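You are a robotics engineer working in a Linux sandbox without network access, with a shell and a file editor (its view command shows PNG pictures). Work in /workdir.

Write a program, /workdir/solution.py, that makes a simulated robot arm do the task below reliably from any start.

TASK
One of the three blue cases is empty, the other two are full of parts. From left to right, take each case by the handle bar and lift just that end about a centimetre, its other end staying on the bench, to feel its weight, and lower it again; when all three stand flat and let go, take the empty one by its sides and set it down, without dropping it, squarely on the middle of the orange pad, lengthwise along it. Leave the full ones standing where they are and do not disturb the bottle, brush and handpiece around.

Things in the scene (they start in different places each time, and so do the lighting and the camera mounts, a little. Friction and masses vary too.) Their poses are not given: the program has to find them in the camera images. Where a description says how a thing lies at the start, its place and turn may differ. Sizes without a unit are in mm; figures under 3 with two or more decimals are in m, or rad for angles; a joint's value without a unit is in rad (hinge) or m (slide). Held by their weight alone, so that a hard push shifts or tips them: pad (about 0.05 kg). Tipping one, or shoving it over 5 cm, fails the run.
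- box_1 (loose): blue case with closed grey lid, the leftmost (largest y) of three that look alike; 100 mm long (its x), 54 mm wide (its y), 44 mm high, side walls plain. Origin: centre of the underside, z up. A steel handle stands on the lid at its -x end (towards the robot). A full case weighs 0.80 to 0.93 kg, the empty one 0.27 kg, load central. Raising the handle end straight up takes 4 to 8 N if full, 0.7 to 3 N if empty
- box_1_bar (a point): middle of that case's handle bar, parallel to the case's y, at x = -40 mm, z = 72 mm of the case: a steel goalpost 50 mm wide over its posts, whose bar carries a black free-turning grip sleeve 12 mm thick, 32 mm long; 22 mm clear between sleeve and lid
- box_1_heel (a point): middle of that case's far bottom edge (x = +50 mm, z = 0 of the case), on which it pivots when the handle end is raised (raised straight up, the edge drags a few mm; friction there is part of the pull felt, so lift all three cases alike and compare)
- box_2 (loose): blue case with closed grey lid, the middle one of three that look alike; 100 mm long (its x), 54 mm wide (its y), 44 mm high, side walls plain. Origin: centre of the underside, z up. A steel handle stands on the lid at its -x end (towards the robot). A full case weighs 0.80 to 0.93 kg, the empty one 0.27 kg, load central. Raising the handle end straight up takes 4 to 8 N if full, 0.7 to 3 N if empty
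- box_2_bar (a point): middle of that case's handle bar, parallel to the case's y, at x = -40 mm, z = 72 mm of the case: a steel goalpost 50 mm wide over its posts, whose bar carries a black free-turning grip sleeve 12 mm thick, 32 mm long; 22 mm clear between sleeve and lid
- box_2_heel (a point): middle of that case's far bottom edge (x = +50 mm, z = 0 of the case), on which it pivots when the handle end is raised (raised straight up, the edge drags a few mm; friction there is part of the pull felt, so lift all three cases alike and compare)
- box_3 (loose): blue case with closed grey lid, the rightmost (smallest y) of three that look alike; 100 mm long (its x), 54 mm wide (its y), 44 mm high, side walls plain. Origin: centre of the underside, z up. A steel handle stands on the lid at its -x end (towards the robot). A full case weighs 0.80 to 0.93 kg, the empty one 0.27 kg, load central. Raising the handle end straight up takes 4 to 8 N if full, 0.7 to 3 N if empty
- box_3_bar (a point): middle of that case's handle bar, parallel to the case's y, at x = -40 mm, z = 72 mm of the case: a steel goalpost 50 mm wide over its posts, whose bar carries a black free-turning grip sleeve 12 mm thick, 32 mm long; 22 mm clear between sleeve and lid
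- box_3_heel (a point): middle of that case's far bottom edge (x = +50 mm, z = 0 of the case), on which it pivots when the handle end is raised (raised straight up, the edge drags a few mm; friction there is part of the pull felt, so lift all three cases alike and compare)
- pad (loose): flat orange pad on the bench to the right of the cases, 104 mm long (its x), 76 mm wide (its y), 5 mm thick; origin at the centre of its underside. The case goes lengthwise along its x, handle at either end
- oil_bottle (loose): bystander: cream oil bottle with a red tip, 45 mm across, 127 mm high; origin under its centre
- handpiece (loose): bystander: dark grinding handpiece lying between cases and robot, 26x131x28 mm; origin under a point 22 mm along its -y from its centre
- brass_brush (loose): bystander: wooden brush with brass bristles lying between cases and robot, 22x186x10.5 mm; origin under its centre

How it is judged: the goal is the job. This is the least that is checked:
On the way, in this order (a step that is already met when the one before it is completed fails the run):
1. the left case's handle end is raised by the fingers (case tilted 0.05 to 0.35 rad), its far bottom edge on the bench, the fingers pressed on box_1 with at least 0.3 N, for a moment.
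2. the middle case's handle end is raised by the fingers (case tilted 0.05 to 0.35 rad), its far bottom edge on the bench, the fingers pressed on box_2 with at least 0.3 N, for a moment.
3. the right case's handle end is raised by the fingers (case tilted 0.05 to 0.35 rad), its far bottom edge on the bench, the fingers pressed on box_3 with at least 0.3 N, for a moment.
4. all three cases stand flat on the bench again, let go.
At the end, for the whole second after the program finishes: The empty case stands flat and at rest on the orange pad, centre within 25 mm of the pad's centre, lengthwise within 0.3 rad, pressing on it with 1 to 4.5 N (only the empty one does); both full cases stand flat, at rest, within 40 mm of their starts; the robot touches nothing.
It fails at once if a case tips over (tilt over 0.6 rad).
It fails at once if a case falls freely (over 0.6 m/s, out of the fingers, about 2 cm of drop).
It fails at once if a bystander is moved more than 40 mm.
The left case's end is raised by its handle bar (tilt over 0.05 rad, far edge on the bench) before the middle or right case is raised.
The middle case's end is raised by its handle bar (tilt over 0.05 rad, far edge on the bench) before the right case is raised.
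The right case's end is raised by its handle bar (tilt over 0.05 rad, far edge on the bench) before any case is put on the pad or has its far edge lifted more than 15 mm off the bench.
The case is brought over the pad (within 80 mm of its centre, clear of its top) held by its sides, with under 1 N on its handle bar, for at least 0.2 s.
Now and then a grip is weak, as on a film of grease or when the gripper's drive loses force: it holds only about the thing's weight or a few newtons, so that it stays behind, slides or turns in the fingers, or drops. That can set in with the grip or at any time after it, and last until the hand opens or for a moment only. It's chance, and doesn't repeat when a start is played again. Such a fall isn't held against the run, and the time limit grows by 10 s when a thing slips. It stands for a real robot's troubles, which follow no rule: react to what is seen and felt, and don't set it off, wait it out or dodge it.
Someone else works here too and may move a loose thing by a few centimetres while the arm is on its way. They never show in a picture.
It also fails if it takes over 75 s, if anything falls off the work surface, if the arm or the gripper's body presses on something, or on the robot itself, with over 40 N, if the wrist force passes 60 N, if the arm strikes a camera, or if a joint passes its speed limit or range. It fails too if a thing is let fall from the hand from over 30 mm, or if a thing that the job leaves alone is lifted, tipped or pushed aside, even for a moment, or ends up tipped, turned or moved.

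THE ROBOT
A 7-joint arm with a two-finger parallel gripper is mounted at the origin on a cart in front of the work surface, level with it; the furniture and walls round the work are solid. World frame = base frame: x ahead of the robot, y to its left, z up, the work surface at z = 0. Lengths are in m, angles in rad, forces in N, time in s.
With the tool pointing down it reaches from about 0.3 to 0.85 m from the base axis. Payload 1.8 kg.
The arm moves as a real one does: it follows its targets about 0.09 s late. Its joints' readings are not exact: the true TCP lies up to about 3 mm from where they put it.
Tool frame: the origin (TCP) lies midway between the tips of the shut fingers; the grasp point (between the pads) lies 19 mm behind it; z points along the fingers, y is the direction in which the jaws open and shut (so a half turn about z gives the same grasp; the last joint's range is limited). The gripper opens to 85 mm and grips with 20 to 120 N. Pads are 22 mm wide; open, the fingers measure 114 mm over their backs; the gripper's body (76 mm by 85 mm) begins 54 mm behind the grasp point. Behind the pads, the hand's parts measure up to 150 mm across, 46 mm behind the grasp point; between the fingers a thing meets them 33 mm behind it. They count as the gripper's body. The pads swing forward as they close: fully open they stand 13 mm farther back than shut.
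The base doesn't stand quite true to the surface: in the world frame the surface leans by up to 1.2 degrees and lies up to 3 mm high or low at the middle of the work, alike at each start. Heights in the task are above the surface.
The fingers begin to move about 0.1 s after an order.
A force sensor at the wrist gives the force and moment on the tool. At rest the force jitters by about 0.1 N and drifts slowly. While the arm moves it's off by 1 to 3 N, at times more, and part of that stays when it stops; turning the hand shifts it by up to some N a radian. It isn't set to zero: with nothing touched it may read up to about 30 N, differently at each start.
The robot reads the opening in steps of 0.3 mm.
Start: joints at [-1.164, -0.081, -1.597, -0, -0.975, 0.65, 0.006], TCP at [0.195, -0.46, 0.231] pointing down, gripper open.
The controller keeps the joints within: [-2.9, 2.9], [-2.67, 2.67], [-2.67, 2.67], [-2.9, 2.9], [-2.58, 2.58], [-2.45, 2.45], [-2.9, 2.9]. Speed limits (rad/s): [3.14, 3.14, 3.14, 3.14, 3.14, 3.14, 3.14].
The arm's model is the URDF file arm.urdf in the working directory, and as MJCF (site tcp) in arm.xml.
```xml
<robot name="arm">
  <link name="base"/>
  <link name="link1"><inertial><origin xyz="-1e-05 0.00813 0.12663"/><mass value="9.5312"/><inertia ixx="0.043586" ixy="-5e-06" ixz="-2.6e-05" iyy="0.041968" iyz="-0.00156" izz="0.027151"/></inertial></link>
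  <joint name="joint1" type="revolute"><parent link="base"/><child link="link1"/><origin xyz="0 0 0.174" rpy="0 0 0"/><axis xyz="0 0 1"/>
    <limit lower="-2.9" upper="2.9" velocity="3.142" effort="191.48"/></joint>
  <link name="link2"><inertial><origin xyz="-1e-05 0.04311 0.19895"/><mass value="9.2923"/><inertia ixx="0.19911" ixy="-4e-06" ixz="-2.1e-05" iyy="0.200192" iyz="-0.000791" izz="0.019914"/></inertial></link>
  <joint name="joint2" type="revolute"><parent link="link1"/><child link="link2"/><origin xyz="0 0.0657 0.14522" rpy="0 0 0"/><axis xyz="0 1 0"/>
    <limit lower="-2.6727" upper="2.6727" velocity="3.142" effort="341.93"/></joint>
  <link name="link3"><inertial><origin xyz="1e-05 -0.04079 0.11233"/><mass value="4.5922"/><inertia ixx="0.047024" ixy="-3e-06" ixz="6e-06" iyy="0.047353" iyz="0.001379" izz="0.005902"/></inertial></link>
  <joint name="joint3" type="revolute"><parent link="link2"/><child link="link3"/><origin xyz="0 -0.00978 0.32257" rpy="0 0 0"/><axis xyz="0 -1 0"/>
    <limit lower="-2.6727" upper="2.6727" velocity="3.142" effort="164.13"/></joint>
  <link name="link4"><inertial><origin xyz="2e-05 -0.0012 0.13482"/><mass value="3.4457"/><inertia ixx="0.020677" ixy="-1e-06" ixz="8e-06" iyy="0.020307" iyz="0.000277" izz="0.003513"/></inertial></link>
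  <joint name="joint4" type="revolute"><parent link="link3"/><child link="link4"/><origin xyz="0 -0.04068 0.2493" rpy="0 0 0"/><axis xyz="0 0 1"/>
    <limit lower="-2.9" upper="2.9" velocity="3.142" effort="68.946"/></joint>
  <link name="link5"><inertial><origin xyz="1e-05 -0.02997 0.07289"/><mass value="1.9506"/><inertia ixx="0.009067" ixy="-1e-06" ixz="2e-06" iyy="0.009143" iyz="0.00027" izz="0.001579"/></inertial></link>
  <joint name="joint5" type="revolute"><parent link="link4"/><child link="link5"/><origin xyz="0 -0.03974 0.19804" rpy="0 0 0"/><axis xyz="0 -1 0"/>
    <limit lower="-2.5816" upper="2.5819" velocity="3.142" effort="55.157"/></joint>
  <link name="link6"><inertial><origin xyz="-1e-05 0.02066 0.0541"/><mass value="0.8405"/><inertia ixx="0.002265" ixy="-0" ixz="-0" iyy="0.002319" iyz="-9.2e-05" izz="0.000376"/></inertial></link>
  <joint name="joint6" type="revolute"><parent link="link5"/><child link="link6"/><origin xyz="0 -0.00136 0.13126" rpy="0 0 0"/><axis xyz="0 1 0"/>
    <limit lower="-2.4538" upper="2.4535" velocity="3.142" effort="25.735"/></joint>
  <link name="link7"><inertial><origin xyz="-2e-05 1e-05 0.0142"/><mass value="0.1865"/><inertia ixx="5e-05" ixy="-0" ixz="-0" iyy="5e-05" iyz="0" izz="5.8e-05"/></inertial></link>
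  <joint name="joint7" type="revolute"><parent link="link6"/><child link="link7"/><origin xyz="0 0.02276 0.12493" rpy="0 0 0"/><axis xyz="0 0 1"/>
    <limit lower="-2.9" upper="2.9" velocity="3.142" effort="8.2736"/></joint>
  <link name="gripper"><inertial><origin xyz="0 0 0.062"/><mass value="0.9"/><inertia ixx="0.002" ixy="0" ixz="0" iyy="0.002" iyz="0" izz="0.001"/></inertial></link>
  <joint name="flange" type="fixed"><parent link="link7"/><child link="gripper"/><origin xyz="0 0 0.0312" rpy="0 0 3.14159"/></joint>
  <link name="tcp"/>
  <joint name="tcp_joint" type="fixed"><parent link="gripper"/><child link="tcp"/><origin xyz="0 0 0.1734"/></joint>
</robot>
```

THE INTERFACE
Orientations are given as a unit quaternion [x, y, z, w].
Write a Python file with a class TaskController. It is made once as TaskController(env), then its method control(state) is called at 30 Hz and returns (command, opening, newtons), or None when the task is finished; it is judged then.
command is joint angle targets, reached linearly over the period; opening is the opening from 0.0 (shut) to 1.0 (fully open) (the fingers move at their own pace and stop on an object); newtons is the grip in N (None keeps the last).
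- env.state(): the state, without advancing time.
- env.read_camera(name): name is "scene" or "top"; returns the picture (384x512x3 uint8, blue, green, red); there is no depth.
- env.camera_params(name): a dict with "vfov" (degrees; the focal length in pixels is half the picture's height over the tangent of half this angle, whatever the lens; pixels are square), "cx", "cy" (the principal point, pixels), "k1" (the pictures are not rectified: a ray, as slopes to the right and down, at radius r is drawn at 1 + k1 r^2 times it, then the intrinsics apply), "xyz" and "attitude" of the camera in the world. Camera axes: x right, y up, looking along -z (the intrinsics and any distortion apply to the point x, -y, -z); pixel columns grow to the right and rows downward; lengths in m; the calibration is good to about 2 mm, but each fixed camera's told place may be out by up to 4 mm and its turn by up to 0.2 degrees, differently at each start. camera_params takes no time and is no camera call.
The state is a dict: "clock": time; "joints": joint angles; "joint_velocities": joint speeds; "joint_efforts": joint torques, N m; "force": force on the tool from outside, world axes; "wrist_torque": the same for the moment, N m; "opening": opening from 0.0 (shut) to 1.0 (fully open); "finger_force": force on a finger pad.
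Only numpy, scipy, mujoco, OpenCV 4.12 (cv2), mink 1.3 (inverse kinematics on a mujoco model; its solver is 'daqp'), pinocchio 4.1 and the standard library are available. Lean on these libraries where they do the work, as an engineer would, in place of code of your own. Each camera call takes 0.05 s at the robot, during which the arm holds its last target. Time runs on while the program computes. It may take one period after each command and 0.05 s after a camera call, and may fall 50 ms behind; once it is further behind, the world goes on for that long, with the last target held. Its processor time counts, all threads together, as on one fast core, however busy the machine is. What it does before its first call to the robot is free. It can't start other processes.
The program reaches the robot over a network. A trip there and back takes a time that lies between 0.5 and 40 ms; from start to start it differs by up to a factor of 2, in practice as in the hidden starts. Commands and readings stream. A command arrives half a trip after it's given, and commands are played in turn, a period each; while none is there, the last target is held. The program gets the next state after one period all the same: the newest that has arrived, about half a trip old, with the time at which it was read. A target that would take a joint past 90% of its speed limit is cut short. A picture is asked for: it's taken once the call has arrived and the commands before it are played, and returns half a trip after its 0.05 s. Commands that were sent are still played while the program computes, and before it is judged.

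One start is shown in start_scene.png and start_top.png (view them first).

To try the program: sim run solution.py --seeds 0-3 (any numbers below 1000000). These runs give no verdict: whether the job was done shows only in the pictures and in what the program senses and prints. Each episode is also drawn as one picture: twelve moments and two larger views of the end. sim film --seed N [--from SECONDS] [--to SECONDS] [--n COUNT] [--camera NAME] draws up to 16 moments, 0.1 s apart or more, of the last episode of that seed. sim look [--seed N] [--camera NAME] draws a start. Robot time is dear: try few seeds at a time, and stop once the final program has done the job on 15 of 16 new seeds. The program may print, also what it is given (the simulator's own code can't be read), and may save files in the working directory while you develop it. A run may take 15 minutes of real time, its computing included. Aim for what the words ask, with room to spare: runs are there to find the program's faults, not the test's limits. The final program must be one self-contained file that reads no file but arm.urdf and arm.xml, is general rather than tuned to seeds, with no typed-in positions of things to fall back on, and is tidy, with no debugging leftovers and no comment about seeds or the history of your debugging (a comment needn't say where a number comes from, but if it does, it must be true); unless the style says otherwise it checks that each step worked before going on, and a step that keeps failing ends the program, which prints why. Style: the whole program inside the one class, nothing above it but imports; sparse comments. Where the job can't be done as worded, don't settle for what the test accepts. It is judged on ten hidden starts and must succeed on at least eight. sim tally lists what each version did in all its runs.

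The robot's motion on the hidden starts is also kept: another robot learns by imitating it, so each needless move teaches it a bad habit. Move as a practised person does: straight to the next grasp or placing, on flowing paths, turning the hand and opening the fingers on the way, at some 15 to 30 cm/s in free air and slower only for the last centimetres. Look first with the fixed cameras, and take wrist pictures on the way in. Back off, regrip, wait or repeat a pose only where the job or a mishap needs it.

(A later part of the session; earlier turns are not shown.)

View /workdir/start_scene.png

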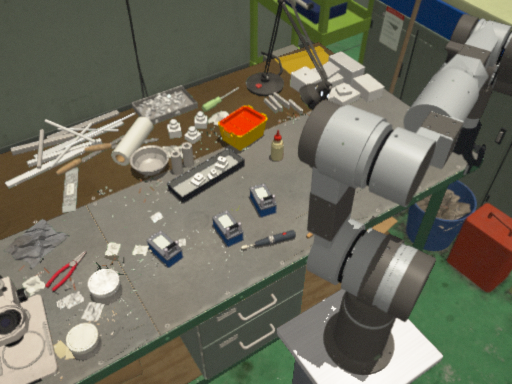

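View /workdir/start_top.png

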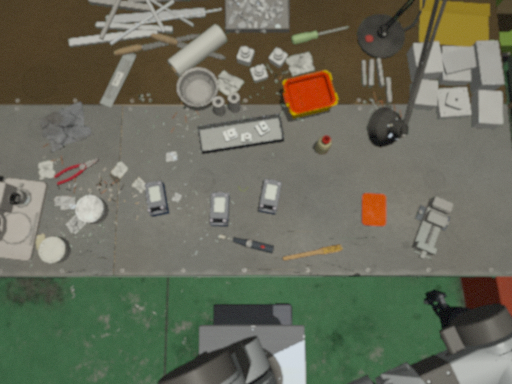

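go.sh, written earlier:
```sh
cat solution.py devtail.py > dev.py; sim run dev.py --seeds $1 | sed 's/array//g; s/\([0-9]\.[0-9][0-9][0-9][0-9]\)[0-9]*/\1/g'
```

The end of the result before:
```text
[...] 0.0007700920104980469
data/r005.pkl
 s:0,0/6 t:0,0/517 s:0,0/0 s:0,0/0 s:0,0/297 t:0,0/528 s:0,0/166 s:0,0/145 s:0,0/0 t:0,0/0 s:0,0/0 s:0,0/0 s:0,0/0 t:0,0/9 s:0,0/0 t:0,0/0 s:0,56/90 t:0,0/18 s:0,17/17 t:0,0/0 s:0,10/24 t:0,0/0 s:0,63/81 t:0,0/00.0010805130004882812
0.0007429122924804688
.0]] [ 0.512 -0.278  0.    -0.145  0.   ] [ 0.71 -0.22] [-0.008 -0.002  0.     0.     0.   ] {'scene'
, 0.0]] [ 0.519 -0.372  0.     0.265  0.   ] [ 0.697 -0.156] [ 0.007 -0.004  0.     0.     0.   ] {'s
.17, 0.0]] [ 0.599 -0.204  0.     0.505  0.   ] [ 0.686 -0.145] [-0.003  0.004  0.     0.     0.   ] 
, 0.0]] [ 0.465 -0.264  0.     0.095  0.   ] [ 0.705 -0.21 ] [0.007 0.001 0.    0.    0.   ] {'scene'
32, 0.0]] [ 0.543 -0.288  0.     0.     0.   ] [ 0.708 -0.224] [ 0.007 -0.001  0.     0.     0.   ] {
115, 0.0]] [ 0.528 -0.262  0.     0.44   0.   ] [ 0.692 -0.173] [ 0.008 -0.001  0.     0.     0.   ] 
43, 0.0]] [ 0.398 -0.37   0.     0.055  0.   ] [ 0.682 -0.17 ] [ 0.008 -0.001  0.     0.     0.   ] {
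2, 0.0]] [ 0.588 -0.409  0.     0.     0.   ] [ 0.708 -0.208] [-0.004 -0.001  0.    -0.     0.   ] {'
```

```bash
cd /workdir; sed -i 's/return beyond + (narrow & ~orange).sum() > 8/return beyond + (narrow \& ~orange).sum() > 8 + 0.03 * narrow.sum()/; s/"\]) > 0.22/"]) > 0.2/' solution.py; grep -n "> 0.2$\|narrow.sum" solution.py; bash go.sh 7-10 | grep -v "grip\|lowered True\|offset"
```

```text
288:            touching = self.state["finger_force"] > 0.2
414:        orange = self.orange(top["image"]) > 0.2
464:        orange = self.orange(view["image"]) > 0.2
467:        self.note('pad check', view['name'], beyond, (narrow & ~orange).sum(), 'of', narrow.sum())
468:        return beyond + (narrow & ~orange).sum() > 8 + 0.03 * narrow.sum()
seed 7: ran (27.89 s, 0.12 s of it while the program computed)
  peaks (forces smoothed over 0.04 s; joint_speed as a share of its limit): {'wrist_N': 6.44, 'joint_speed': 0.45}
  printed:
    0.12 survey [[0.43, 0.355, 0.0, -0.248, 0.0], [0.448, 0.179, 0.0, 0.422, 0.0], [0.526, -0.009, 0.0, 0.032, 0.0]] [ 0.5884 -0.4086  0.      0.      0.    ] [ 0.7075 -0.2083] [-0.0035 -0.0005  0.     -0.      0.    ] {'scene': 0.1365, 'top': 0.0898}
    3.73 spot scene 0 [0.0005 0.001  0.04  ] 1.38 0.4
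    4.42 pad check top 0 0 of 587
    4.42 spot top 1 [0.     0.0005 0.    ] 1.02 1.0
    6.08 heft 0 [ 0.1335 -0.0896 -1.6976] tilt 0.13 29.2269
    8.45 spot scene 1 [ 0.0005  0.     -0.015 ] 1.21 0.9
    9.15 pad check top 0 0 of 587
    9.15 spot top 2 [0.0005 0.0005 0.    ] 1.08 1.0
    10.80 heft 1 [ 0.5452  0.5991 -5.6614] tilt 0.14 29.1414
    13.12 spot scene 2 [ 0.0005 -0.0005 -0.015 ] 1.16 0.88
    13.82 pad check top 0 0 of 587
    15.48 heft 2 [ 0.7177  0.1088 -5.4589] tilt 0.16 29.1337
    Pulls [1.1 3.4 3.2] N: case 1 is the empty one.
    18.48 spot scene 0 [ 0.     -0.0005  0.    ] 1.22 1.0
    19.55 pad check top 0 0 of 587
    23.51 pad check top 0 0 of 130
    25.04 down 0.0019 20.2019
    26.59 spot top 0 [ 0.0025 -0.004   0.    ] 1.1 1.0
    26.59 pad check top 0 0 of 17
    26.59 on pad [ 0.002  -0.0036  0.005  -0.0001  0.    ]
    The empty case stands on the pad.
    /workdir/data/r007.pkl
seed 8: ran (28.39 s, 0.12 s of it while the program computed)
  peaks (forces smoothed over 0.04 s; joint_speed as a share of its limit): {'wrist_N': 7.4, 'joint_speed': 0.39}; upsets: ['pad was moved 16 mm at 22.4 s']
  printed:
    0.12 survey [[0.482, 0.311, 0.0, 0.518, 0.0], [0.603, 0.131, 0.0, 0.295, 0.0], [0.63, -0.201, 0.0, -0.375, 0.0]] [ 0.4804 -0.4195  0.     -0.385   0.    ] [ 0.7563 -0.3081] [ 0.013  -0.0035  0.      0.      0.    ] {'scene': 0.1067, 'top': 0.0582}
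    3.54 spot scene 0 [-0.003  0.005  0.065] 1.31 0.92
    4.24 pad check top 0 0 of 548
    4.24 spot top 1 [0. 0. 0.] 1.1 1.0
    5.91 heft 0 [ 0.1931  0.0001 -5.3981] tilt 0.11 29.1527
    8.30 spot scene 1 [0.0005 0.0005 0.    ] 1.14 0.9
    8.99 pad check top 0 0 of 548
    8.99 spot top 2 [-0.0015  0.      0.    ] 1.25 1.0
    10.66 heft 1 [-0.4432  0.3652 -1.6661] tilt 0.1500 29.2303
    13.26 spot scene 2 [ 0.003  -0.0005  0.015 ] 0.91 0.55
    13.96 pad check top 0 0 of 548
    15.61 heft 2 [-0.9219  0.5184 -3.5646] tilt 0.1200 29.3189
    Pulls [3.6 1.4 3.2] N: case 2 is the empty one.
    18.64 spot scene 1 [-0.0005  0.0005 -0.015 ] 1.19 0.9
    19.71 pad check top 0 0 of 548
    22.98 pad check top 57 3 of 147
    The pad has been moved.
    23.84 find pad [0.009 0.013 0.    0.015 0.   ] 0.3030 1.0
    25.54 down 0.0005 5.5636
    27.09 spot top 1 [-0.0005 -0.006   0.015 ] 0.96 1.0
    27.09 pad check top 0 0 of 32
    27.09 on pad [-0.0002 -0.006   0.005   0.015   0.    ]
    The empty case stands on the pad.
    /workdir/data/r008.pkl
seed 9: ran (29.88 s, 0.13 s of it while the program computed)
  peaks (forces smoothed over 0.04 s; joint_speed as a share of its limit): {'wrist_N': 23.37, 'joint_speed': 0.42}; upsets: ['pad was moved 22 mm at 13.6 s']
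  printed:
    0.12 survey [[0.482, 0.351, 0.0, 0.128, 0.0], [0.493, 0.067, 0.0, 0.357, 0.0], [0.573, -0.209, 0.0, -0.105, 0.0]] [ 0.6456 -0.3127  0.      0.495   0.    ] [ 0.7763 -0.2675] [-0.0035  0.001   0.     -0.      0.    ] {'scene': 0.2053, 'top': 0.0622}
    3.76 spot scene 0 [0.     0.0005 0.    ] 1.15 0.79
    4.46 pad check top 0 0 of 485
    4.46 spot top 1 [0.    0.    0.015] 1.04 1.0
    6.12 heft 0 [ 0.2085  0.2762 -2.2956] tilt 0.14 29.2418
    8.72 spot scene 1 [ 0.    0.   -0.04] 1.02 0.96
    9.41 pad check top 0 0 of 485
    9.41 spot top 2 [ 0.      0.0005 -0.015 ] 1.0 1.0
    11.07 heft 1 [ 0.4848  0.3225 -5.6795] tilt 0.14 29.1083
    13.71 spot scene 2 [ 0.     -0.0015  0.015 ] 1.0 0.63
    14.40 pad check top 0 37 of 60
    14.40 PAD MOVED [-0.0185 -0.01    0.     -0.03    0.    ] 0.1831
    16.07 heft 2 [-0.7406 -0.4442 -4.257 ] tilt 0.19 29.1261
    Pulls [1.4 3.5 3.4] N: case 1 is the empty one.
    19.76 spot scene 0 [ 0.    -0.001 -0.015] 1.15 0.91
    20.82 pad check top 83 83 of 485
    20.82 PAD MOVED [-0.019  -0.0105  0.      0.      0.    ] 0.9999
    24.46 pad check top 0 9 of 16
    The pad has been moved.
    25.32 find pad [0. 0. 0. 0. 0.] 0.3291 0.9999
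    27.02 down -0.0003 11.3569
    28.58 spot top 0 [ 0.001 -0.002  0.015] 1.11 0.97
    28.58 pad check top 0 0 of 1
    28.58 on pad [ 0.0026 -0.002   0.005   0.0156  0.    ]
    The empty case stands on the pad.
    /workdir/data/r009.pkl
seed 10: ran (24.9 s, 0.12 s of it while the program computed)
  peaks (forces smoothed over 0.04 s; joint_speed as a share of its limit): {'wrist_N': 9.24, 'joint_speed': 0.51}
  printed:
    0.12 survey [[0.505, 0.207, 0.0, -0.172, 0.0], [0.56, 0.019, 0.0, 0.295, 0.0], [0.487, -0.105, 0.0, -0.04, 0.0]] [ 0.4197 -0.3346  0.     -0.24    0.    ] [ 0.7149 -0.1718] [ 0.0035 -0.0025  0.      0.      0.    ] {'scene': 0.1409, 'top': 0.0727}
    3.31 spot scene 0 [0.0005 0.0005 0.025 ] 1.14 0.69
    4.01 pad check top 0 0 of 571
    4.01 spot top 1 [0. 0. 0.] 1.12 1.0
    5.67 heft 0 [ 0.2348  0.2688 -5.4014] tilt 0.1500 29.2058
    8.01 spot scene 1 [ 0.      0.0005 -0.015 ] 1.15 0.94
    8.71 pad check top 0 0 of 571
    8.71 spot top 2 [ 0.     -0.0005  0.    ] 0.99 0.61
    10.38 heft 1 [ 0.4403 -0.4431 -5.1172] tilt 0.13 29.1525
    12.34 spot scene 2 [ 0.0005 -0.0005  0.    ] 1.23 0.91
    13.04 pad check top 0 0 of 571
    14.71 heft 2 [-0.2516 -0.1965 -1.9594] tilt 0.16 29.1955
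    Pulls [3.6 3.3 1.5] N: case 3 is the empty one.
    17.18 spot scene 2 [0.002 0.001 0.   ] 1.24 0.93
    18.24 pad check top 0 0 of 571
    20.18 pad check top 0 0 of 145
    22.01 down -0.0027 11.1514
    23.60 spot top 2 [-0.0005  0.      0.    ] 1.04 1.0
    23.60 pad check top 0 0 of 0
    23.60 on pad [ 0.0002 -0.0003  0.005   0.0002  0.    ]
    The empty case stands on the pad.
    /workdir/data/r006.pkl
seed 7 drawn, picture: /workdir/pics/film_23_7.png
seed 8 drawn, picture: /workdir/pics/film_23_8.png
seed 9 drawn, picture: /workdir/pics/film_23_9.png
seed 10 drawn, picture: /workdir/pics/film_23_10.png
4 run
```

```bash
cd /workdir; python rv.py 9
```

View /workdir/z1.png

View /workdir/z2.png

View /workdir/pics/film_23_9.png

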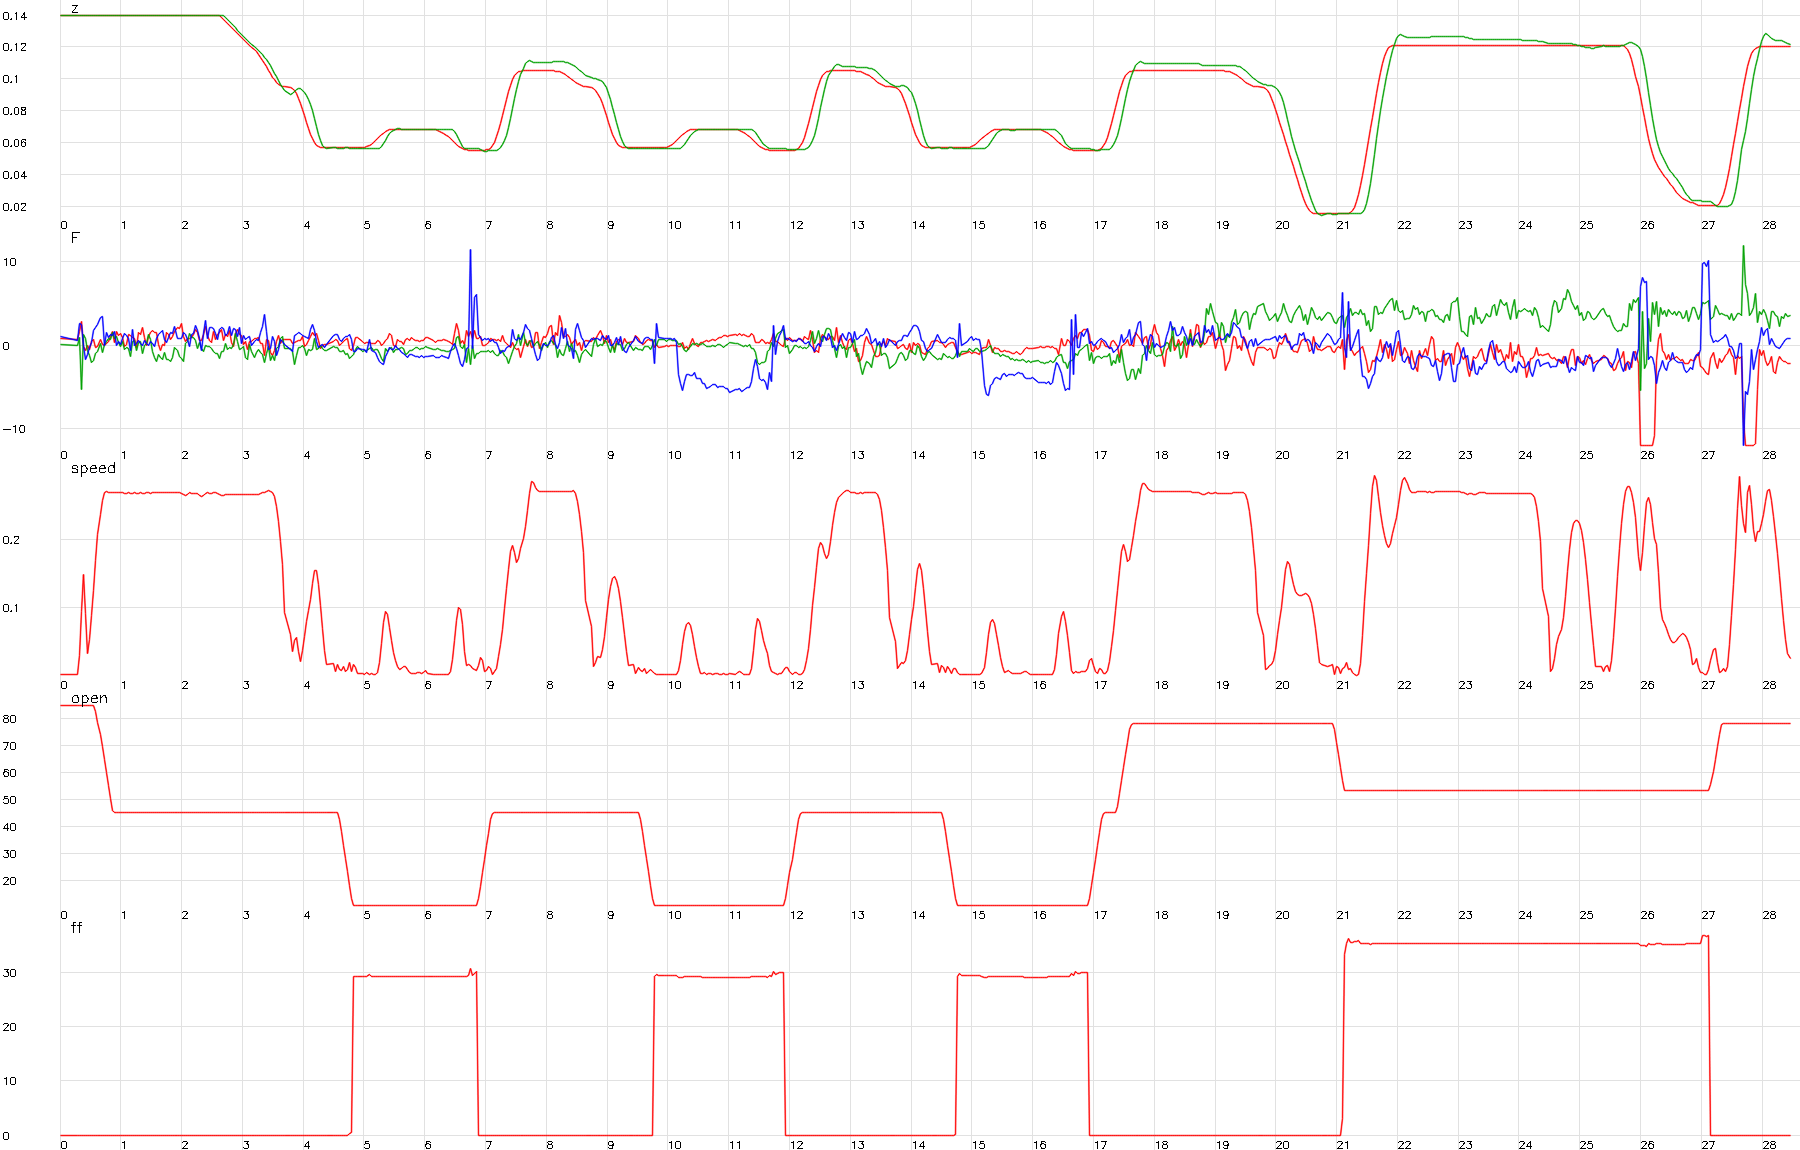

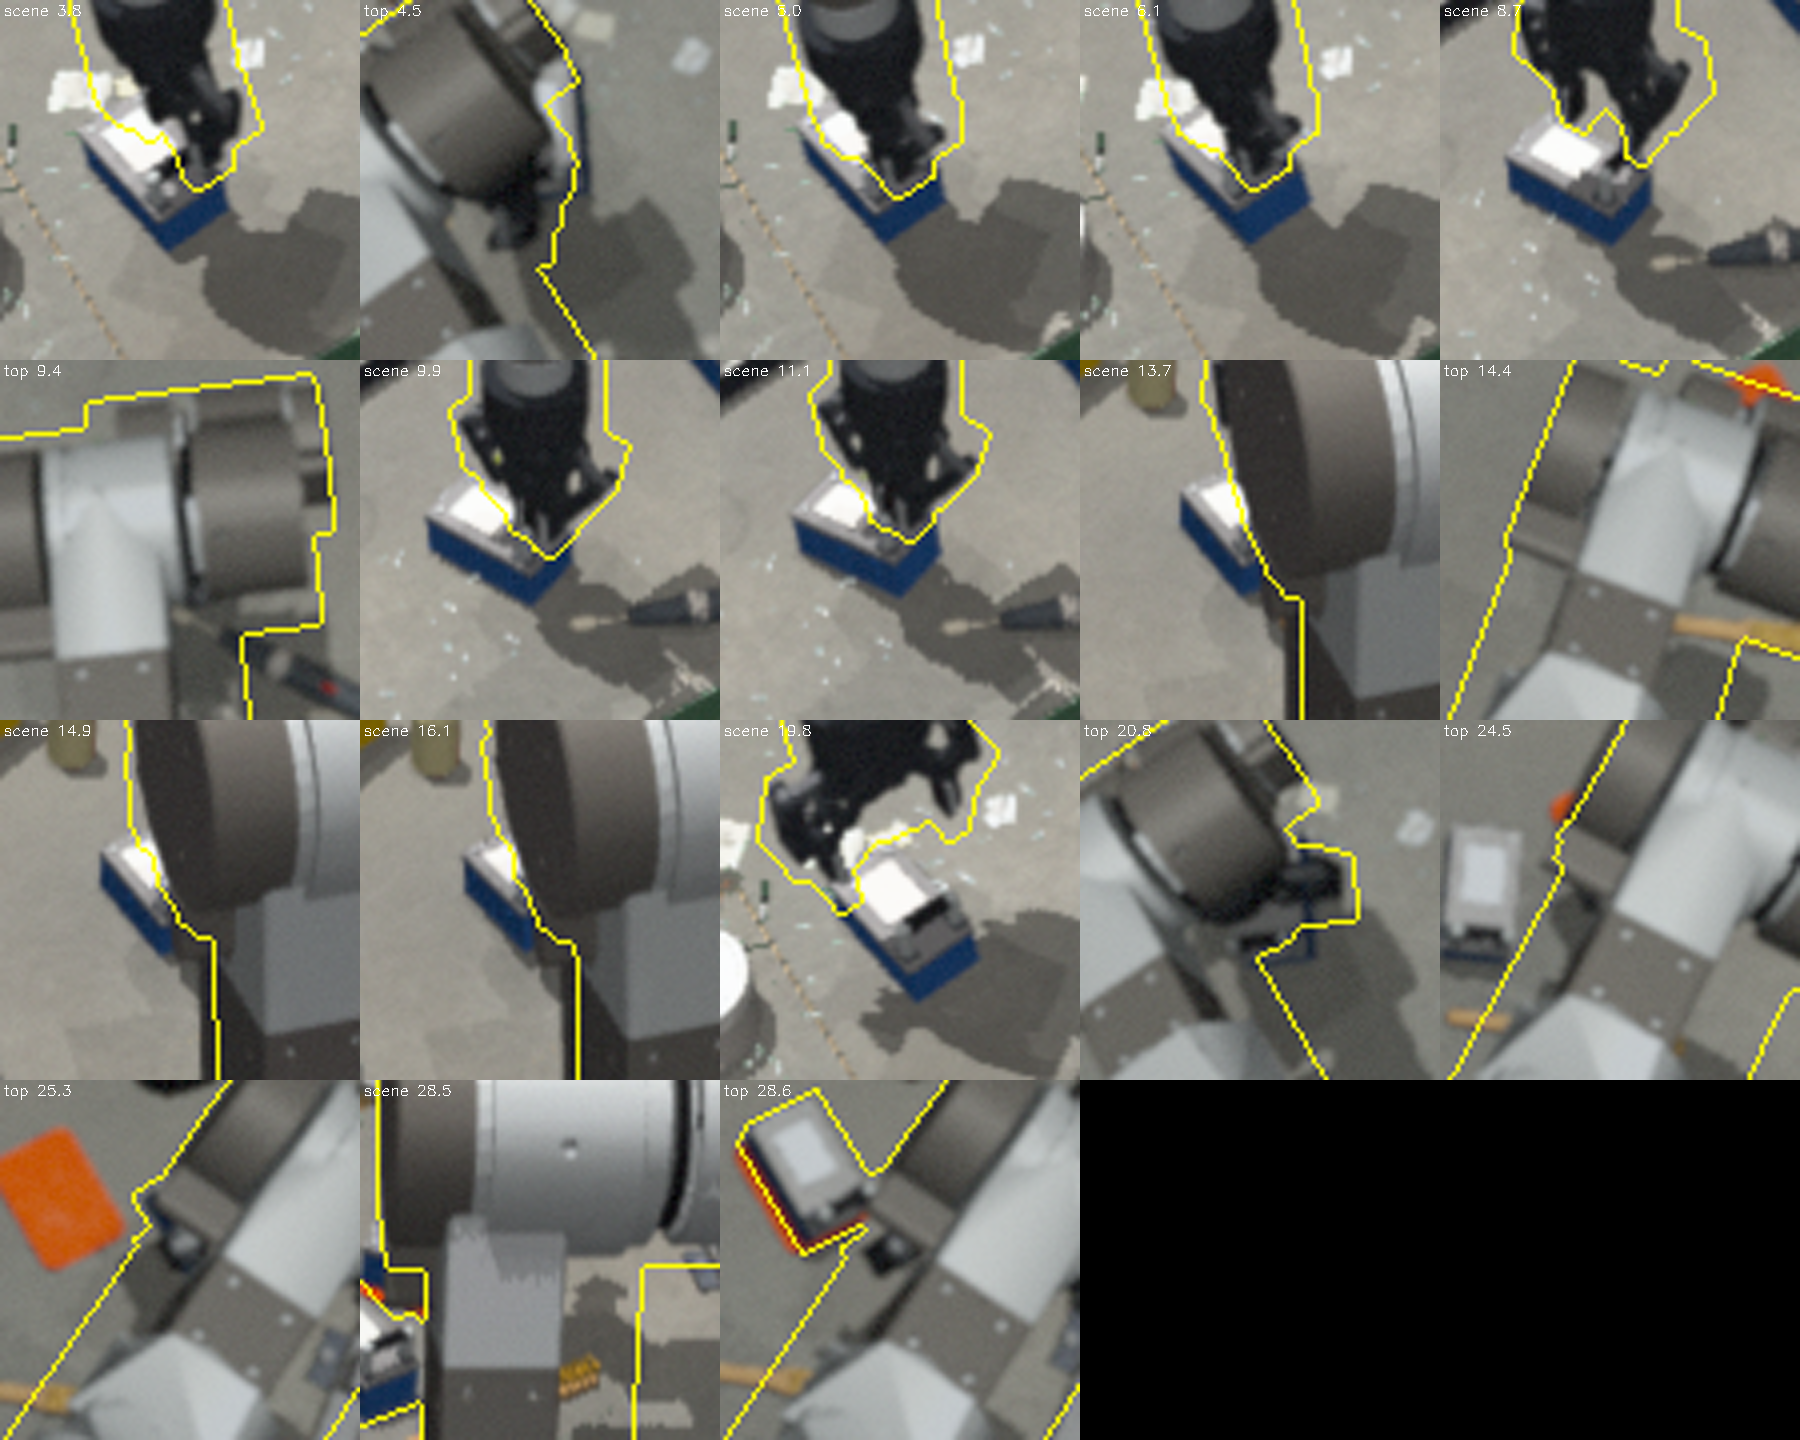

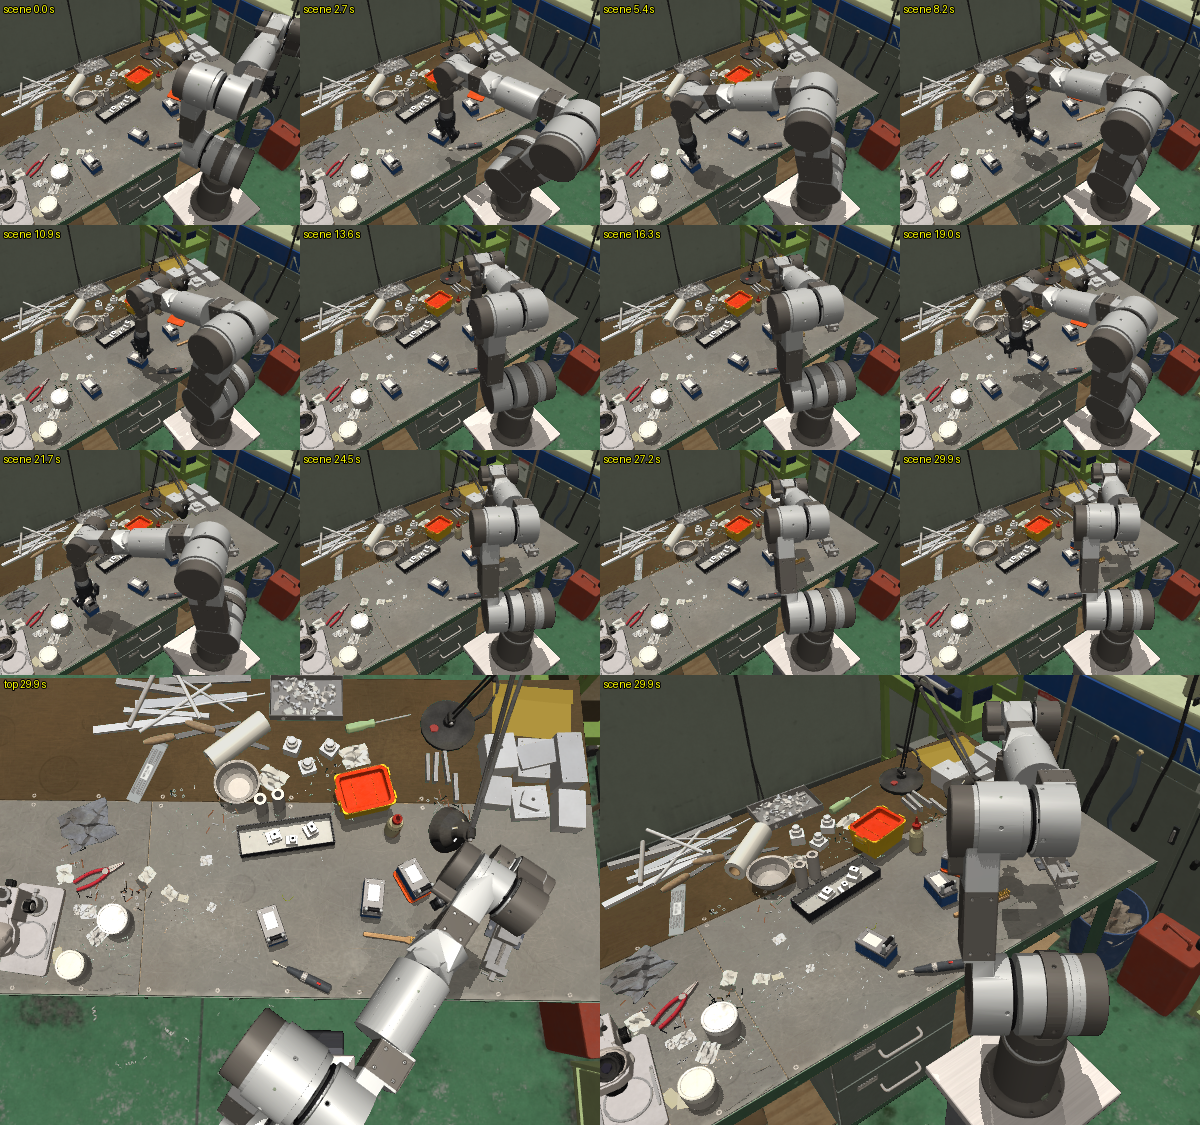

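```bash
cd /workdir; python - <<'E'
import pickle,numpy as np
np.set_printoptions(precision=3,suppress=True,linewidth=200)
L,P=pickle.load(open('data/r009.pkl','rb'))
for a,b,z in((25.85,26.35,(25.2,25.5)),(27.5,28,(28.1,28.4))):
    Z=L[(L[:,0]>z[0])&(L[:,0]<z[1])].mean(0)
    for r in L[(L[:,0]>a)&(L[:,0]<b)]:print(r[0].round(2),r[1:4],r[5:8],r[9:12]-Z[9:12],r[14:17]-Z[14:17])
E
for s in $(seq 100 147); do sim look --seed $s --camera top; done | tail -1; python - <<'E'
import cv2,glob,numpy as np,re
F=sorted(glob.glob('/workdir/pics/look_*.png'),key=lambda f:int(re.findall(r'\d+',f)[-1]))[-48:]
T=[cv2.imread(f)[95:285,110:430] for f in F]
cv2.imwrite('/workdir/z1.png',np.vstack([np.hstack(T[i:i+6]) for i in range(0,48,6)]))
E
```

View /workdir/z1.png

```text
25.86 [ 0.616 -0.336  0.112] [ 0.604 -0.36   0.123] [-0.888  0.522  0.055] [ 0.067 -0.036  0.028]
25.89 [ 0.618 -0.332  0.107] [ 0.608 -0.353  0.122] [0.922 1.803 1.272] [ 0.083 -0.057  0.019]
25.92 [ 0.62  -0.329  0.102] [ 0.612 -0.346  0.121] [1.036 1.468 0.114] [ 0.119 -0.023  0.012]
25.96 [ 0.622 -0.326  0.096] [ 0.616 -0.339  0.12 ] [-0.492  2.075  1.633] [0.203 0.055 0.003]
25.99 [ 0.623 -0.325  0.089] [ 0.617 -0.335  0.118] [-16.827  -9.174   9.05 ] [-1.389  1.708 -1.263]
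26.02 [ 0.623 -0.324  0.082] [ 0.616 -0.331  0.114] [-18.598   0.322  10.118] [-0.334  1.804 -1.145]
26.06 [ 0.623 -0.324  0.076] [ 0.615 -0.329  0.108] [-21.008  -6.438   9.523] [-0.98   2.114 -1.366]
26.09 [ 0.623 -0.324  0.069] [ 0.614 -0.327  0.1  ] [-23.691  -5.857   9.617] [-1.073  2.191 -1.542]
26.12 [ 0.623 -0.324  0.063] [ 0.613 -0.325  0.092] [-15.708  -0.422   0.294] [-0.009  1.737 -0.861]
26.16 [ 0.623 -0.324  0.058] [ 0.614 -0.323  0.083] [-14.804  -3.296   0.683] [-0.406  1.557 -0.865]
26.19 [ 0.623 -0.324  0.053] [ 0.615 -0.322  0.075] [-12.785   1.398   0.553] [ 0.043  1.279 -0.698]
26.22 [ 0.623 -0.324  0.05 ] [ 0.616 -0.321  0.068] [-9.095  0.055 -0.486] [-0.013  1.017 -0.522]
26.26 [ 0.623 -0.324  0.047] [ 0.619 -0.322  0.062] [-0.05   1.552 -2.622] [ 0.164  0.102 -0.048]
26.29 [ 0.623 -0.324  0.045] [ 0.623 -0.324  0.058] [ 2.403 -1.453 -1.235] [-0.21  -0.192  0.014]
26.32 [ 0.623 -0.324  0.043] [ 0.625 -0.324  0.054] [ 3.091  0.879 -0.689] [ 0.064 -0.205  0.005]
27.52 [ 0.623 -0.324  0.059] [ 0.619 -0.321  0.024] [ 0.676 -0.382 -0.744] [ 0.036 -0.027  0.002]
27.56 [ 0.623 -0.324  0.066] [ 0.618 -0.32   0.03 ] [-1.443  0.014 -1.726] [ 0.059  0.013 -0.006]
27.59 [ 0.623 -0.324  0.073] [ 0.618 -0.32   0.037] [ 0.915  0.543 -1.539] [ 0.068  0.003 -0.006]
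27.62 [ 0.623 -0.324  0.081] [ 0.619 -0.321  0.046] [0.561 0.47  0.006] [ 0.032 -0.017 -0.009]
27.66 [ 0.623 -0.324  0.088] [ 0.621 -0.322  0.056] [0.732 0.317 0.085] [ 0.047 -0.051 -0.   ]
27.69 [ 0.622 -0.325  0.095] [ 0.615 -0.317  0.062] [ -6.846  11.107 -20.546] [1.988 1.311 0.289]
27.72 [ 0.621 -0.326  0.102] [ 0.613 -0.316  0.067] [-11.253   4.029  -5.712] [ 0.35   1.004 -0.546]
27.76 [ 0.619 -0.328  0.108] [ 0.613 -0.318  0.075] [-10.847   2.92   -6.072] [ 0.356  1.199 -0.596]
27.79 [ 0.616 -0.331  0.112] [ 0.612 -0.32   0.085] [-16.239   0.263  -4.459] [ 0.32   1.618 -0.795]
27.82 [ 0.613 -0.334  0.116] [ 0.612 -0.322  0.094] [-14.134   0.658  -0.603] [ 0.234  1.441 -0.781]
27.86 [ 0.608 -0.339  0.118] [ 0.612 -0.323  0.101] [-13.476   1.202  -3.111] [ 0.273  1.481 -0.69 ]
27.89 [ 0.604 -0.343  0.119] [ 0.612 -0.325  0.108] [-9.618  2.917 -1.845] [ 0.393  1.092 -0.454]
27.92 [ 0.598 -0.349  0.12 ] [ 0.614 -0.329  0.113] [-3.23  -0.596 -0.677] [-0.012  0.217 -0.187]
27.96 [ 0.593 -0.354  0.12 ] [ 0.615 -0.334  0.118] [1.612 0.753 0.356] [ 0.103 -0.286 -0.016]
27.99 [ 0.587 -0.36   0.12 ] [ 0.612 -0.339  0.123] [0.855 0.388 1.929] [ 0.108 -0.11   0.01 ]
picture: /workdir/pics/look_55.png
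```

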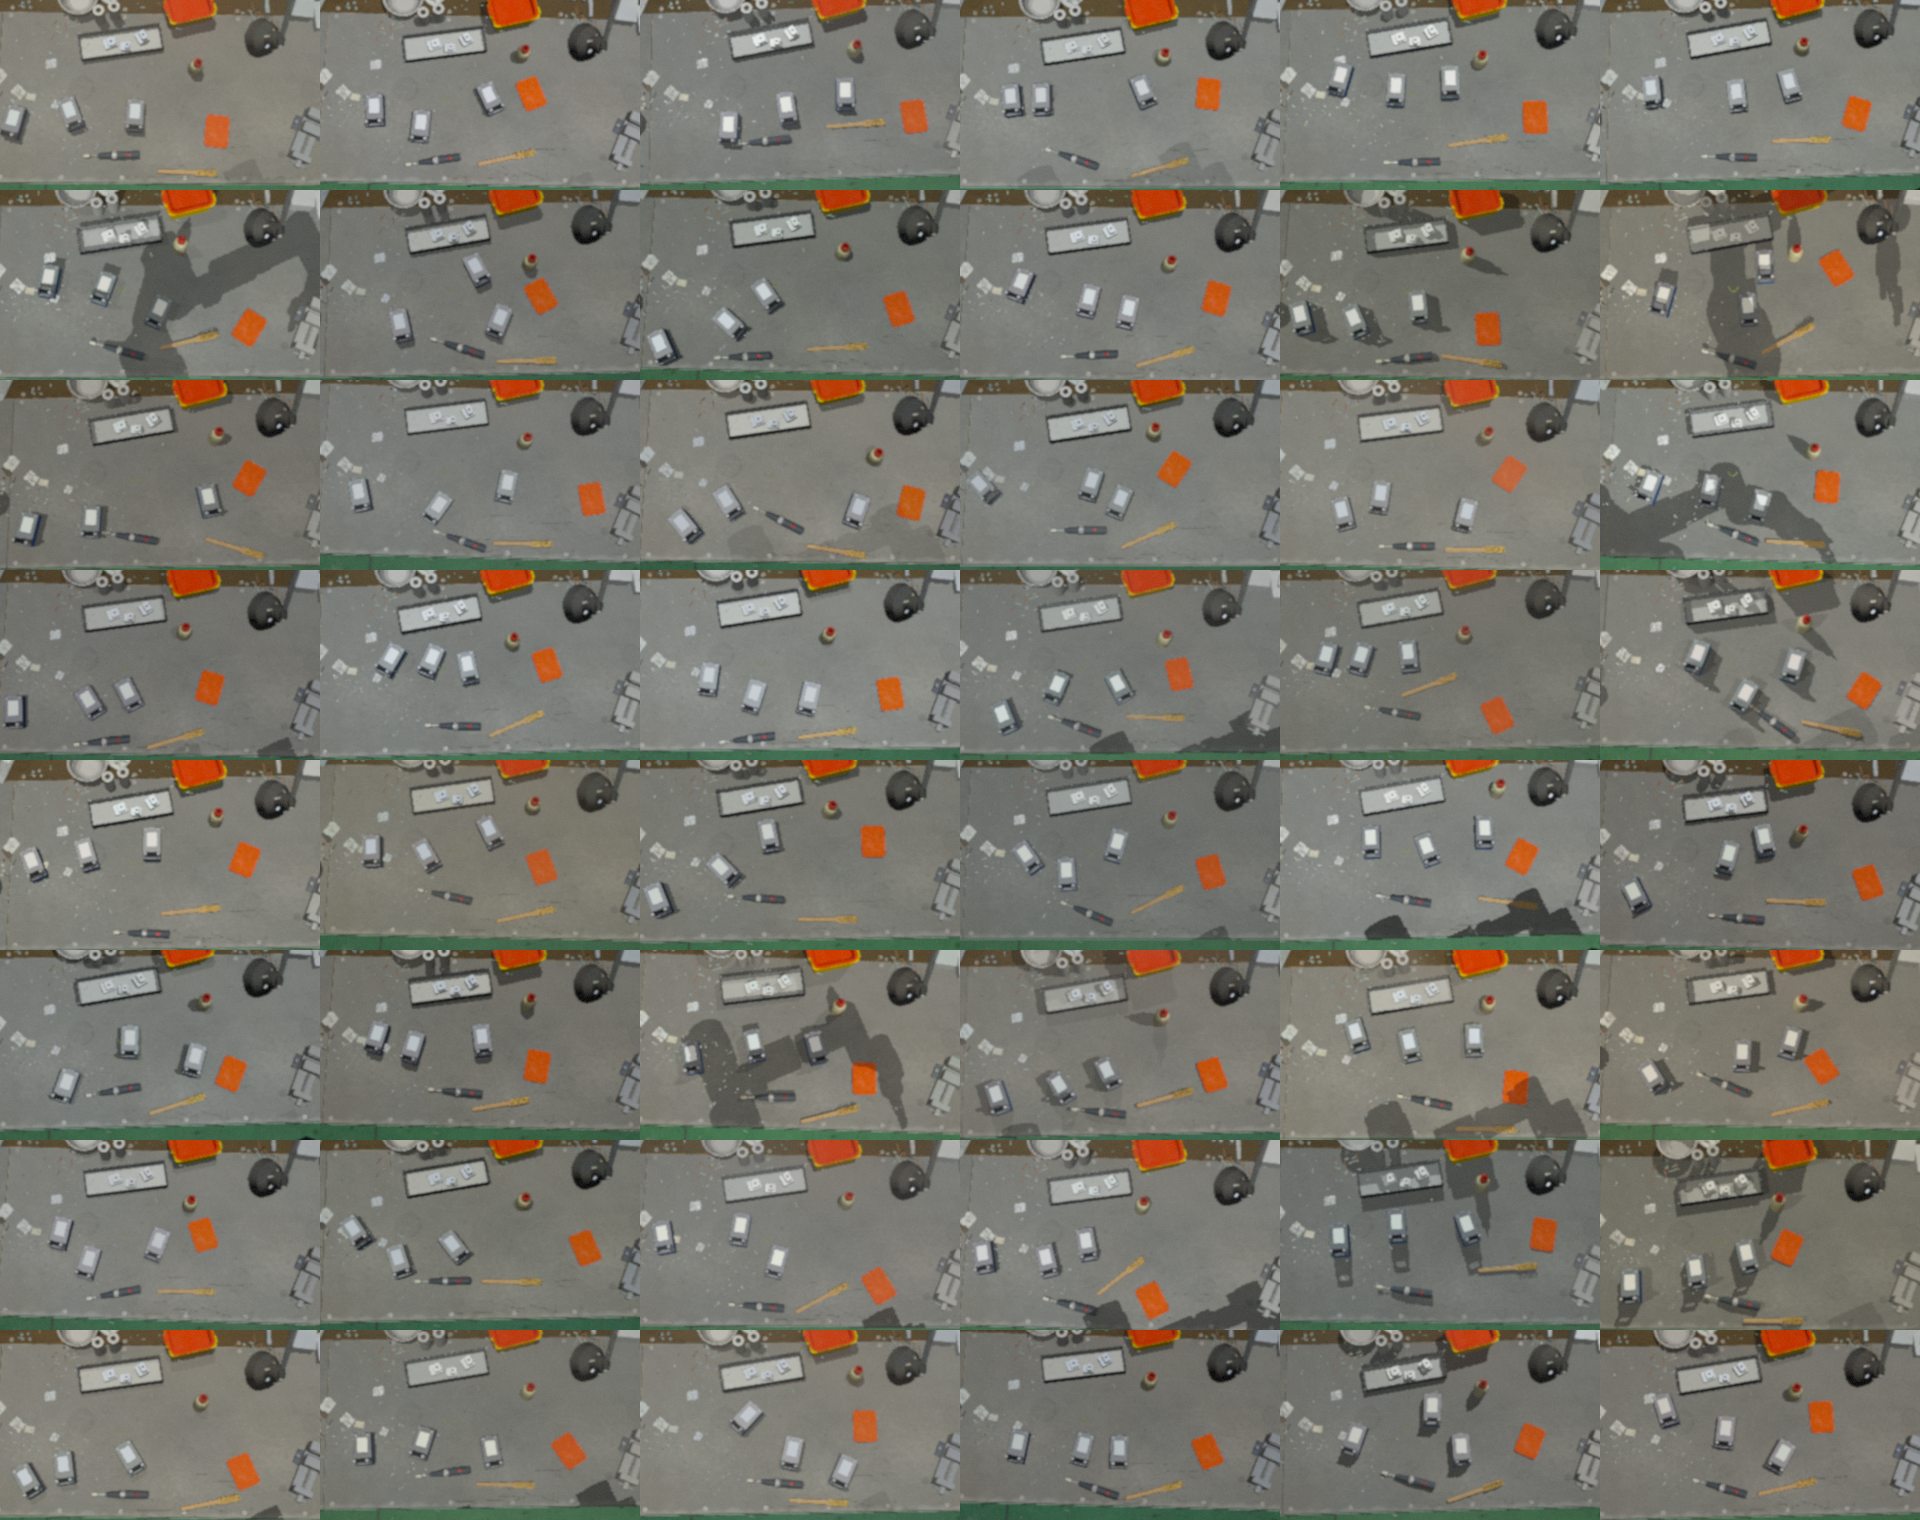

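```bash
cd /workdir; cat > stats.py <<'E'
from off import *
import re
t=make('data/p02.pkl');ref=t.env.d['top'][0][0];cam=t.cameras['top']
g=lambda im:cv2.GaussianBlur(cv2.cvtColor(im,cv2.COLOR_BGR2GRAY).astype(np.float32),(0,0),1)-cv2.GaussianBlur(cv2.cvtColor(im,cv2.COLOR_BGR2GRAY).astype(np.float32),(0,0),6)
R=g(ref);pts=[(85,210),(50,250),(70,172),(60,125),(240,133),(430,225),(310,95),(200,90),(455,100)]
F=sorted(glob.glob('/workdir/pics/look_*.png'),key=lambda f:int(re.findall(r'\d+',f)[-1]))[-48:]
out=[]
for k,f in enumerate(F):
    im=cv2.imread(f);I=np.pad(g(im),60);Q_=[]
    for x,y in pts:
        m=cv2.matchTemplate(I[y+60-45:y+60+45,x+60-45:x+60+45],R[y-20:y+20,x-20:x+20],cv2.TM_CCOEFF_NORMED);l=cv2.minMaxLoc(m)[3];Q_.append((x+l[0]-25,y+l[1]-25))
    A=cv2.estimateAffine2D(np.float32(Q_),np.float32(pts),ransacReprojThreshold=2)[0];w=cv2.warpAffine(im,A,(512,384))
    v=dict(cam,image=w,clear=np.ones((384,512),np.uint8))
    p=max([t.locate(v,t.pad_faces,p,.012,1.56) for p in t.blobs(v,t.orange(w)>.2,.005,400,1100)],key=lambda a:a[1]);t.pad=p[0];t.bottle=None;t.find_bottle(v)
    out.append(np.r_[100+k,p[0][[0,1,3]],np.hypot(p[0][0]-.71,p[0][1]+.374),p[1],t.bottle if t.bottle is not None else [0,0]])
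out=np.array(out);print(out[np.argsort(out[:,4])])
# lamp silhouettes
L,P=pickle.load(open('data/r009.pkl','rb'))
ims=[]
for v in (P[2]['view'],P[3]['view']):
    c=t.project(v,np.array([.71,-.374,.21]));o=c.astype(int)-40
    im=cv2.resize(v['image'][o[1]:o[1]+80,o[0]:o[0]+80],None,fx=10,fy=10,interpolation=cv2.INTER_CUBIC)
    cv2.circle(im,((c-o+.5)*10).astype(int),int(10*.054*v['focal']/((np.array([.71,-.374,.21])-v['eye'])@v['axes'][:,2])),(0,255,255))
    for z in (.145,.175):cv2.circle(im,((t.project(v,np.array([.65,-.365,z]))-o+.5)*10).astype(int),5,(0,0,255))
    ims.append(im)
cv2.imwrite('z1.png',np.hstack(ims))
E
python stats.py
```

View /workdir/z1.png

```text
[[111.      0.637  -0.299   0.505   0.105   0.323   0.677  -0.164]
 [126.      0.613  -0.331  -0.015   0.107   0.31    0.701  -0.19 ]
 [103.      0.599  -0.376  -0.105   0.111   0.306   0.707  -0.223]
 [147.      0.618  -0.304   0.055   0.115   0.309   0.686  -0.211]
 [116.      0.605  -0.323  -0.6     0.117   0.255   0.712  -0.239]
 [112.      0.576  -0.343  -0.56    0.137   0.328   0.705  -0.236]
 [124.      0.58   -0.327  -0.44    0.138   0.32    0.709  -0.234]
 [140.      0.58   -0.427  -0.185   0.141   0.313   0.732  -0.223]
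 [119.      0.577  -0.313   0.265   0.146   0.315   0.647  -0.198]
 [109.      0.561  -0.378  -0.265   0.149   0.321   0.657  -0.221]
 [144.      0.575  -0.302   0.      0.153   0.284   0.73   -0.269]
 [101.      0.598  -0.256   0.385   0.163   0.319   0.717  -0.222]
 [128.      0.549  -0.346  -0.535   0.164   0.313   0.758  -0.271]
 [115.      0.607  -0.241  -0.6     0.169   0.309   0.716  -0.171]
 [121.      0.552  -0.292   0.2     0.177   0.296   0.659  -0.238]
 [146.      0.518  -0.368  -0.44    0.192   0.318   0.684  -0.213]
 [137.      0.519  -0.406   0.345   0.194   0.316   0.661  -0.209]
 [117.      0.54   -0.275  -0.065   0.197   0.307   0.643  -0.22 ]
 [107.      0.543  -0.269   0.48    0.197   0.322   0.644  -0.229]
 [127.      0.511  -0.351   0.24    0.2     0.314   0.668  -0.217]
 [136.      0.578  -0.223   0.32    0.2     0.312   0.666  -0.173]
 [129.      0.516  -0.427   0.345   0.201   0.327   0.656  -0.206]
 [108.      0.503  -0.37    0.31    0.207   0.322   0.674  -0.189]
 [105.      0.497  -0.37   -0.345   0.213   0.311   0.71   -0.201]
 [104.      0.493  -0.356   0.      0.218   0.308   0.671  -0.184]
 [125.      0.525  -0.254   0.345   0.22    0.299   0.713  -0.222]
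 [113.      0.5    -0.444   0.175   0.222   0.299   0.671  -0.222]
 [133.      0.485  -0.369   0.295   0.225   0.324   0.663  -0.209]
 [123.      0.488  -0.416  -0.585   0.226   0.327   0.691  -0.218]
 [102.      0.488  -0.416   0.065   0.226   0.303   0.702  -0.232]
 [114.      0.488  -0.424  -0.265   0.228   0.296   0.627  -0.303]
 [145.      0.48   -0.375   0.415   0.23    0.321   0.695  -0.181]
 [143.      0.478  -0.357   0.575   0.232   0.314   0.663  -0.227]
 [118.      0.515  -0.247  -0.295   0.233   0.321   0.687  -0.159]
 [135.      0.496  -0.276   0.575   0.236   0.323   0.693  -0.203]
 [120.      0.474  -0.388   0.12    0.237   0.29    0.653  -0.189]
 [141.      0.56   -0.186  -0.425   0.241   0.328   0.695  -0.151]
 [131.      0.498  -0.253  -0.175   0.244   0.316   0.699  -0.219]
 [100.      0.474  -0.289  -0.095   0.251   0.282   0.668  -0.212]
 [132.      0.468  -0.304   0.      0.252   0.312   0.685  -0.212]
 [130.      0.462  -0.325  -0.44    0.253   0.314   0.683  -0.242]
 [106.      0.453  -0.384  -0.59    0.257   0.324   0.711  -0.16 ]
 [142.      0.447  -0.361   0.4     0.263   0.312   0.656  -0.223]
 [134.      0.457  -0.292  -0.12    0.266   0.317   0.71   -0.203]
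 [138.      0.428  -0.334   0.52    0.285   0.303   0.692  -0.229]
 [110.      0.455  -0.236   0.08    0.29    0.318   0.682  -0.164]
 [122.      0.406  -0.273   0.415   0.321   0.301   0.654  -0.168]
 [139.      0.393  -0.173   0.465   0.375   0.321   0.687  -0.135]]
```

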